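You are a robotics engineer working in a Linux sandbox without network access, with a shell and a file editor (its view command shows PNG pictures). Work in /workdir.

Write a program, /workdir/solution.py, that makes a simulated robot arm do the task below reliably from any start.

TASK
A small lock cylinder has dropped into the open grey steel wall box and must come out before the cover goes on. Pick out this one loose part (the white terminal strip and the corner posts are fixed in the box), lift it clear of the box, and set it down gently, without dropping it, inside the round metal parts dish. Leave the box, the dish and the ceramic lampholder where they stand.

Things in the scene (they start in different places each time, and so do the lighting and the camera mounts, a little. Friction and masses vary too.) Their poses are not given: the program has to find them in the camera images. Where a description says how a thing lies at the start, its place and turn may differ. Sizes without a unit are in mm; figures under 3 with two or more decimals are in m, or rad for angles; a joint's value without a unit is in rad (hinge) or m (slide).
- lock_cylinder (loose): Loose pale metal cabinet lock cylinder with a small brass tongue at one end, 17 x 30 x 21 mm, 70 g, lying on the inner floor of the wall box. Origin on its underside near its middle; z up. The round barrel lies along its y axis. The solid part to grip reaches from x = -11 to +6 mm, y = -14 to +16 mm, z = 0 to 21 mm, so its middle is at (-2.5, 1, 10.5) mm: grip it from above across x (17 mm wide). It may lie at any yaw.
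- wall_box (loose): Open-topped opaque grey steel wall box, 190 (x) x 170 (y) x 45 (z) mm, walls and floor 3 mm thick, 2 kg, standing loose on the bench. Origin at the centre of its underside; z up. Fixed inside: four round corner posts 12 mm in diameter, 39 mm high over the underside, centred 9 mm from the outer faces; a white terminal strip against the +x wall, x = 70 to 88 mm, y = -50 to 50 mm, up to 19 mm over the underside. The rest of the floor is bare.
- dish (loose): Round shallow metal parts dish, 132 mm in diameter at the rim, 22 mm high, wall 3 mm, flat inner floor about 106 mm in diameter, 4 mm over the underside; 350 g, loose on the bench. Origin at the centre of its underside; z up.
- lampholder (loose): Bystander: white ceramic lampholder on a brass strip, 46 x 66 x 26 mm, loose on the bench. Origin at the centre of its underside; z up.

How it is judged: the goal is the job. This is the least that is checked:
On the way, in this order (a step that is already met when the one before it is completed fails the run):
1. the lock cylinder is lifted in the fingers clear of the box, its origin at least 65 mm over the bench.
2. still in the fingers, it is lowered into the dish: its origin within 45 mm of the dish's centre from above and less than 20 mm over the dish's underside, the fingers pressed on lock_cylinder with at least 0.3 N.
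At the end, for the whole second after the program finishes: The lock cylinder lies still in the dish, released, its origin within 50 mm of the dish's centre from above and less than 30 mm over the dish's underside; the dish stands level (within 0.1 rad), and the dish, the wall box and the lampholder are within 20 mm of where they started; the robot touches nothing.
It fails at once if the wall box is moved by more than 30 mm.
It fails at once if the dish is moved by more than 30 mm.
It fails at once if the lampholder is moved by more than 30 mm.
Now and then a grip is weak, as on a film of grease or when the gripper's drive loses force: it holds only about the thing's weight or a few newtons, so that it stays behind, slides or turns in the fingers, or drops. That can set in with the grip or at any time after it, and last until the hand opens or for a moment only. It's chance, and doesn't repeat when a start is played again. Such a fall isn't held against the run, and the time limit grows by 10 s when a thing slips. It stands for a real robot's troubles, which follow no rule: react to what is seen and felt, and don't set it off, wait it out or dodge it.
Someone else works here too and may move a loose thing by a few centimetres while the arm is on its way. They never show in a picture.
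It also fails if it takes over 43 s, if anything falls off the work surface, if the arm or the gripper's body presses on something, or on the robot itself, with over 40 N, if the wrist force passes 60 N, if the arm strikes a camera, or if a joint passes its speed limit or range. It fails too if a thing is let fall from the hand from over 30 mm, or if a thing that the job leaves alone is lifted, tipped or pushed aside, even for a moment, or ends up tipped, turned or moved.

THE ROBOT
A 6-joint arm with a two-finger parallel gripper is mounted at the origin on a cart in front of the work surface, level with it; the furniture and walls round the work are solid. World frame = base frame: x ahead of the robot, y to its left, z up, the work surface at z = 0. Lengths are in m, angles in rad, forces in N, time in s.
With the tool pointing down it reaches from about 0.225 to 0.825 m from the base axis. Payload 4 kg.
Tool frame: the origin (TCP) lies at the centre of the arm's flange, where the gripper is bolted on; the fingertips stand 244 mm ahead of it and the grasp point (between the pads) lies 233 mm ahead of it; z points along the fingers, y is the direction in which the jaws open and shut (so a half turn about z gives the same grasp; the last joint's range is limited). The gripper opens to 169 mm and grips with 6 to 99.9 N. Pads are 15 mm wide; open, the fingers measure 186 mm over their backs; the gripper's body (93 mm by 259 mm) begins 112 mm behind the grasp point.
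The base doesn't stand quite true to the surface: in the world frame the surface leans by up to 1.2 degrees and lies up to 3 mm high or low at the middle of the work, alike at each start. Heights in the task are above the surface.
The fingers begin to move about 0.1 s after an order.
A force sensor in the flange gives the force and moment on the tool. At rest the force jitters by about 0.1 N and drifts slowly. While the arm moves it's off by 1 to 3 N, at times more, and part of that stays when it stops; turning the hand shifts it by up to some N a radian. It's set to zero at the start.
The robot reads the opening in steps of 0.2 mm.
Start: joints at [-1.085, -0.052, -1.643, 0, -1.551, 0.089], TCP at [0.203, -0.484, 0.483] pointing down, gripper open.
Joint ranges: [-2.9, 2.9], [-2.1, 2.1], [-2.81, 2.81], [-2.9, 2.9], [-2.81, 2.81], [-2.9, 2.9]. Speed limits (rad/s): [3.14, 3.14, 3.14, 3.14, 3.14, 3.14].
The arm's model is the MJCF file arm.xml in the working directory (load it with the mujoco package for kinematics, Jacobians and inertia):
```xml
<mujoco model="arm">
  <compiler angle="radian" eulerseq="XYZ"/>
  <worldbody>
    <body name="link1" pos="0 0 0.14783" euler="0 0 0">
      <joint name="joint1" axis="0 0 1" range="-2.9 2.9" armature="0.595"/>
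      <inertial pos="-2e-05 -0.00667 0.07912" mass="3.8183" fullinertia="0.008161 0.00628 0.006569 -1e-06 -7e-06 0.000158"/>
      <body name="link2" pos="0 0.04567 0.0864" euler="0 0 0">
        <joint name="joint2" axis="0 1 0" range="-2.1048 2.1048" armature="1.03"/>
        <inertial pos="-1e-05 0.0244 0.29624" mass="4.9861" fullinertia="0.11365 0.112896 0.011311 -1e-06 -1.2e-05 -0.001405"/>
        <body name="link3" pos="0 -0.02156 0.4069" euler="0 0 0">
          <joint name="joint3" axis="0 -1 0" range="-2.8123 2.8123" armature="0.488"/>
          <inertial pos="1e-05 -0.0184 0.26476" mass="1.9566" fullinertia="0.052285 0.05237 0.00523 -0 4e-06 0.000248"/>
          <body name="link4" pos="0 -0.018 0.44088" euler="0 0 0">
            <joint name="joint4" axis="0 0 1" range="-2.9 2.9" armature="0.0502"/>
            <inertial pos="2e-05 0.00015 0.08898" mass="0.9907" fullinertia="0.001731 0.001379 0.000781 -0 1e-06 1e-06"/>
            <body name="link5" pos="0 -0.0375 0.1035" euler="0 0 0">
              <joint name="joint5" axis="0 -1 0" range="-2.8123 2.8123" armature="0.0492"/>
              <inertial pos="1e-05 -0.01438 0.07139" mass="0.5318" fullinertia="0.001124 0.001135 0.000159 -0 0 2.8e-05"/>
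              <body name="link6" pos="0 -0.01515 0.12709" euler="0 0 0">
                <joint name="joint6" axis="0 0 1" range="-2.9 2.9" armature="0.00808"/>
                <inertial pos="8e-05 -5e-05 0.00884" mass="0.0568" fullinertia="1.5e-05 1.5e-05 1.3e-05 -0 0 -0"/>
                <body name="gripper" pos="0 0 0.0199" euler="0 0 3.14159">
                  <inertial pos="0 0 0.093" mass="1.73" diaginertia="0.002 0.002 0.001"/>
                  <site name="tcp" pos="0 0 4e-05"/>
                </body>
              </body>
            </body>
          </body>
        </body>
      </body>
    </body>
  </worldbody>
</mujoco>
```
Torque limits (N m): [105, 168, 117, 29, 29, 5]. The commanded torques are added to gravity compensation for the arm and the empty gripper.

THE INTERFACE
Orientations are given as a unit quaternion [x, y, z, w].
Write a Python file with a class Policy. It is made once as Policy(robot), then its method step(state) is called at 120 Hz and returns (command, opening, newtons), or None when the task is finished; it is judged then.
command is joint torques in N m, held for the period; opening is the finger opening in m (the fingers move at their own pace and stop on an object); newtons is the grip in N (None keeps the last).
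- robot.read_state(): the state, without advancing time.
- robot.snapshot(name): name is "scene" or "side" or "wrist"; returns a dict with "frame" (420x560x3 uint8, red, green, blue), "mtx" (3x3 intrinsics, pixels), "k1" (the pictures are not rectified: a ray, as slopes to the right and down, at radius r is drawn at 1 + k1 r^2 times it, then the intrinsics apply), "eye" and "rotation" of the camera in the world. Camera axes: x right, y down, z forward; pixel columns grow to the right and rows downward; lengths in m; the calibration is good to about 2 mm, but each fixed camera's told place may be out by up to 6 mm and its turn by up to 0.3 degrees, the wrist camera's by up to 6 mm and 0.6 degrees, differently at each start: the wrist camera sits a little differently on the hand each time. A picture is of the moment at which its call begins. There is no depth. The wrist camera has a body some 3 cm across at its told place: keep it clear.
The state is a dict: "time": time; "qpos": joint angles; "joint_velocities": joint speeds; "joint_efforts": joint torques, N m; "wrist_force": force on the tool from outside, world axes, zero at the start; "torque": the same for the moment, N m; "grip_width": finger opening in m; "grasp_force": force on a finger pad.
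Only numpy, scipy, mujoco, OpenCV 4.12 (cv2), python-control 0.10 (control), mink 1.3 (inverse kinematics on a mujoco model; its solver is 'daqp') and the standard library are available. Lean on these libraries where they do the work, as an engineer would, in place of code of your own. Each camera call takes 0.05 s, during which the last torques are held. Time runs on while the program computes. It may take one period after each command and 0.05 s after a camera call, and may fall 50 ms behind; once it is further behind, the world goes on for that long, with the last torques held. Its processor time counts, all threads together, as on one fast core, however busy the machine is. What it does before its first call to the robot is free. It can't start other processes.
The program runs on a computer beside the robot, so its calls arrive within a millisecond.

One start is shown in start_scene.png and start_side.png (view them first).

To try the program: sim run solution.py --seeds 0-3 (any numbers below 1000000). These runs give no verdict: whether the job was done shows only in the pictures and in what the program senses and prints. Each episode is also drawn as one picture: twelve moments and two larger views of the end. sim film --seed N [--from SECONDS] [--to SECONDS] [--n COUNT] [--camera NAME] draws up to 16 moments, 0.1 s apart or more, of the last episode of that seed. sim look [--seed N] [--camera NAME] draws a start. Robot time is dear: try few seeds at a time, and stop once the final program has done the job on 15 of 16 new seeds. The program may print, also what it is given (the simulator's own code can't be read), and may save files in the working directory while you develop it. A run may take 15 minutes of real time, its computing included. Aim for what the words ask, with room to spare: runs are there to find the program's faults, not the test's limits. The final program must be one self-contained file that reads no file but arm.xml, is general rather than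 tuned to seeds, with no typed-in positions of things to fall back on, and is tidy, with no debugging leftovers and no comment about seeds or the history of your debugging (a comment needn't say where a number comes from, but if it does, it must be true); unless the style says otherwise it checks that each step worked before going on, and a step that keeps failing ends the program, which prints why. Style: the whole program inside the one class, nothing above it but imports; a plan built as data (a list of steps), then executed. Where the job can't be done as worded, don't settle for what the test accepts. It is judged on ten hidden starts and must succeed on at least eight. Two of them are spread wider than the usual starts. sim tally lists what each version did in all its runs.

View /workdir/start_scene.png

View /workdir/start_side.png

```bash
cd /workdir; ls -la; cat arm.xml | head -5; sim --help; sim run --help; sim look --help; sim film --help; nproc; python -V
```

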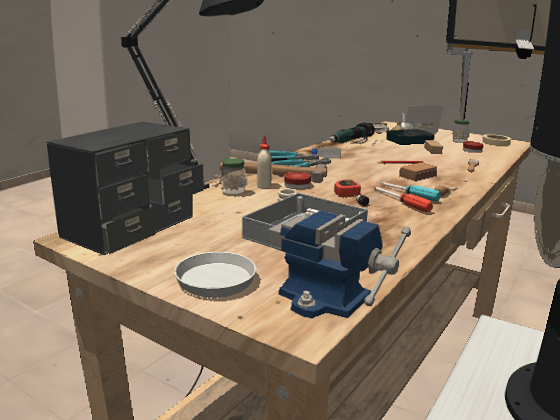

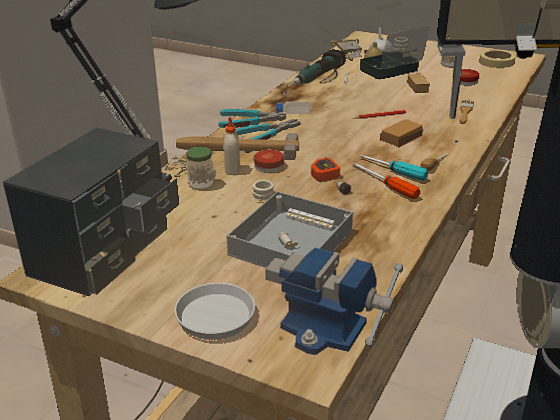

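```text
total 680
drwxr-xr-x  3 agent agent   4096 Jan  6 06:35 .
drwxr-xr-x 23 root  root    4096 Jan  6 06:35 ..
-rw-r--r--  1 agent agent   2084 Jan  1  1970 arm.xml
drwxr-xr-x  2 agent agent   4096 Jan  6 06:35 pics
-rw-r--r--  1 agent agent 300087 Jan  1  1970 start_scene.png
-rw-r--r--  1 agent agent 375128 Jan  1  1970 start_side.png
<mujoco model="arm">
  <compiler angle="radian" eulerseq="XYZ"/>
  <worldbody>
    <body name="link1" pos="0 0 0.14783" euler="0 0 0">
      <joint name="joint1" axis="0 0 1" range="-2.9 2.9" armature="0.595"/>
usage: sim [-h] {run,look,film,tally} ...

positional arguments:
  {run,look,film,tally}

options:
  -h, --help            show this help message and exit
usage: sim run [-h] [--seeds SEEDS] [--film] program

positional arguments:
  program

options:
  -h, --help     show this help message and exit
  --seeds SEEDS
  --film
usage: sim look [-h] [--seed SEED] [--camera CAMERA]

options:
  -h, --help       show this help message and exit
  --seed SEED
  --camera CAMERA
usage: sim film [-h] [--seed SEED] [--from START] [--to STOP] [--n N]
                [--camera CAMERA]

options:
  -h, --help       show this help message and exit
  --seed SEED
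  --from START
  --to STOP
  --n N
  --camera CAMERA
4
Python 3.13.15
```

```bash
cd /workdir; for s in 1 2 3 4 5 6; do sim look --seed $s --camera side; done; sim look --seed 1 --camera wrist; sim look --seed 2; ls pics; sim tally
```

```text
picture: /workdir/pics/look_1.png
picture: /workdir/pics/look_2.png
picture: /workdir/pics/look_3.png
picture: /workdir/pics/look_4.png
picture: /workdir/pics/look_5.png
picture: /workdir/pics/look_6.png
picture: /workdir/pics/look_7.png
picture: /workdir/pics/look_8.png
look_1.png
look_2.png
look_3.png
look_4.png
look_5.png
look_6.png
look_7.png
look_8.png
no runs yet
```

```bash
cd /workdir; python -c "
import cv2,numpy as np
I=[cv2.imread(f'pics/look_{i}.png') for i in range(1,9)]
print([i.shape for i in I])
I=[cv2.resize(i,(560,420)) for i in I]+[np.zeros((420,560,3),np.uint8)]
cv2.imwrite('m.png',np.vstack([np.hstack(I[k:k+3]) for k in (0,3,6)]))"
```

View /workdir/m.png

```text
[(420, 560, 3), (420, 560, 3), (420, 560, 3), (420, 560, 3), (420, 560, 3), (420, 560, 3), (420, 560, 3), (420, 560, 3)]
```

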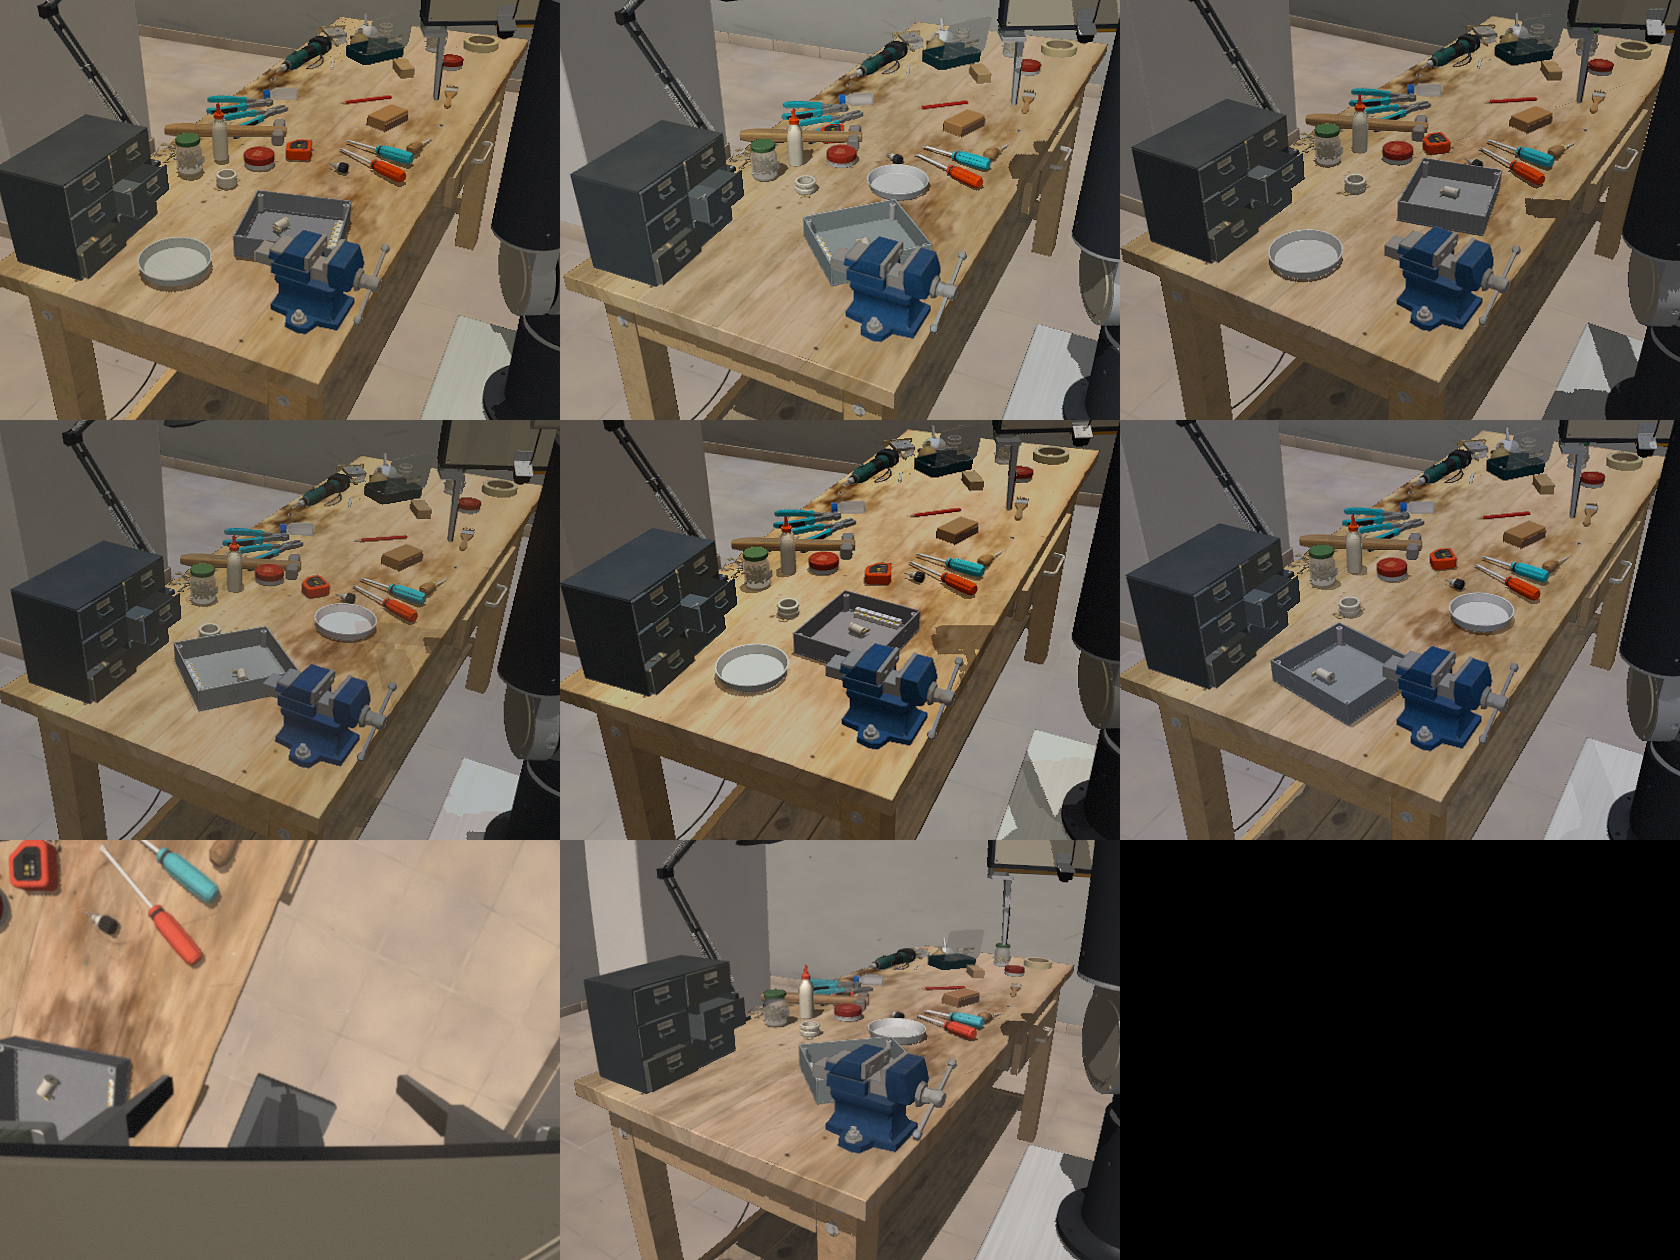

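```bash
cd /workdir; mkdir -p dev; cat > dev/p0.py <<'E'
import numpy as np, mujoco, pickle
class Policy:
    def __init__(s, robot):
        s.r=robot
    def step(s, st):
        np.set_printoptions(precision=4,suppress=True)
        print(st)
        m=mujoco.MjModel.from_xml_path('arm.xml'); d=mujoco.MjData(m); d.qpos[:]=st['qpos']; mujoco.mj_forward(m,d)
        p=d.site_xpos[0];R=d.site_xmat[0].reshape(3,3); print(p,R)
        o={}
        for n in('scene','side','wrist'):
            c=s.r.snapshot(n); o[n]=c; print(n,{k:v for k,v in c.items() if k!='frame'})
        pickle.dump(o,open('dev/p0.pkl','wb'))
        return None
E
sim run dev/p0.py --seeds 1; ls dev pics
```

```text
seed 1: ran (1.45 s)
  peaks (forces smoothed over 0.04 s; joint_speed as a share of its limit): {'wrist_N': 0.96, 'joint_speed': 0.01}
  printed:
    {'time': 0.0, 'qpos': array([-1.0855, -0.0499, -1.6454,  0.0035, -1.5492,  0.0887]), 'joint_velocities': array([-0.0002,  0.0003, -0.0011, -0.0001,  0.0014,  0.0011]), 'joint_efforts': array([ -0.0199, -20.9938,  22.0891,  -1.3405,  -0.0683,   0.0039]), 'wrist_force': array([0., 0., 0.]), 'torque': array([0.0066, 0.0044, 0.0025]), 'grasp_force': 0.0, 'grip_width': 0.169119}
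    [ 0.2035 -0.4845  0.48  ] [[ 0.3862 -0.9224  0.0017]
     [-0.9224 -0.3862  0.0043]
     [-0.0033 -0.0032 -1.    ]]
    scene {'mtx': array([[516.6041,   0.    , 282.8511],
           [  0.    , 516.6041, 210.7427],
           [  0.    ,   0.    ,   1.    ]]), 'k1': -0.16033796656501376, 'eye': array([0.0799, 0.5615, 0.3812]), 'rotation': array([-0.219 ,  0.795 , -0.5443,  0.1541])}
    side {'mtx': array([[703.4512,   0.    , 274.8739],
           [  0.    , 703.4512, 217.705 ],
           [  0.    ,   0.    ,   1.    ]]), 'k1': 0.126977059711566, 'eye': array([0.0338, 0.7769, 0.7378]), 'rotation': array([-0.1856,  0.8537, -0.4742,  0.1089])}
    wrist {'mtx': array([[310.9938,   0.    , 278.5479],
           [  0.    , 310.9938, 208.3924],
           [  0.    ,   0.    ,   1.    ]]), 'k1': -0.06085377148813789, 'eye': array([ 0.2394, -0.5516,  0.461 ]), 'rotation': array([-0.1959,  0.9741,  0.1112, -0.0206])}
1 run
dev:
p0.pkl
p0.py

pics:
look_1.png
look_2.png
look_3.png
look_4.png
look_5.png
look_6.png
look_7.png
look_8.png
```

```bash
cd /workdir; cat > dev/g.py <<'E'
import numpy as np,pickle,cv2
from scipy.spatial.transform import Rotation as Ro
def ray(c,uv):
    uv=np.array(uv,float).reshape(-1,1,2)
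    n=cv2.undistortPoints(uv,c['mtx'],np.array([c['k1'],0,0,0])).reshape(-1,2)
    return Ro.from_quat(c['rotation']).apply(np.c_[n,np.ones(len(n))])
def hit(c,uv,z=0):
    r=ray(c,uv);return c['eye']+r*((z-c['eye'][2])/r[:,2])[:,None]
def proj(c,P):
    q=Ro.from_quat(c['rotation']).inv().apply(P-c['eye']);n=q[:,:2]/q[:,2:];n=n*(1+c['k1']*(n**2).sum(1))[:,None]
    return n*c['mtx'][0,0]+c['mtx'][:2,2]
E
cd dev; python -c "
from g import *
np.set_printoptions(precision=3,suppress=True)
o=pickle.load(open('p0.pkl','rb'));c=o['side']
for n,uv,z in [('dish',(175,258),.02),('box',(293,222),.04),('lamph',(226,182),0),('visebase',(310,315),0),('cab',(82,280),0),('cab2',(165,215),0),('bottle',(220,162),0),('dish2',(338,180),.02),('box6',(220,245),.04),('corner',(318,383),0),('drawer',(140,185),.1)]: print(n,hit(c,uv,z))
def tri(a,b):
    A=np.zeros((3,3));B=np.zeros(3)
    for c,uv in((o['scene'],a),(o['side'],b)):
        r=ray(c,uv)[0];r/=np.linalg.norm(r);M=np.eye(3)-np.outer(r,r);A+=M;B+=M@c['eye']
    return np.linalg.solve(A,B)
R=np.array([[ 0.3862,-0.9224,0.0017],[-0.9224,-0.3862,0.0043],[-0.0033,-0.0032,-1]]);p=np.array([0.2035,-0.4845,0.48])
w=o['wrist'];print(R.T@(w['eye']-p),R.T@Ro.from_quat(w['rotation']).as_matrix())
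cv2.imwrite('../m.png',cv2.resize(np.hstack([o['scene']['frame'],o['side']['frame']])[:,:,::-1],None,fx=1.6,fy=1.6))
"
```

View /workdir/m.png

```text
dish [[ 0.632 -0.077  0.02 ]]
box [[ 0.476 -0.242  0.04 ]]
lamph [[ 0.7   -0.391  0.   ]]
visebase [[ 0.363 -0.052  0.   ]]
cab [[0.761 0.021 0.   ]]
cab2 [[ 0.747 -0.221  0.   ]]
bottle [[ 0.757 -0.469  0.   ]]
dish2 [[ 0.469 -0.463  0.02 ]]
box6 [[ 0.564 -0.12   0.04 ]]
corner [[ 0.295  0.083 -0.   ]]
drawer [[ 0.75  -0.158  0.1  ]]
[ 0.076 -0.007  0.019] [[ 0.    -0.975 -0.222]
 [ 1.     0.    -0.   ]
 [ 0.    -0.222  0.975]]
```

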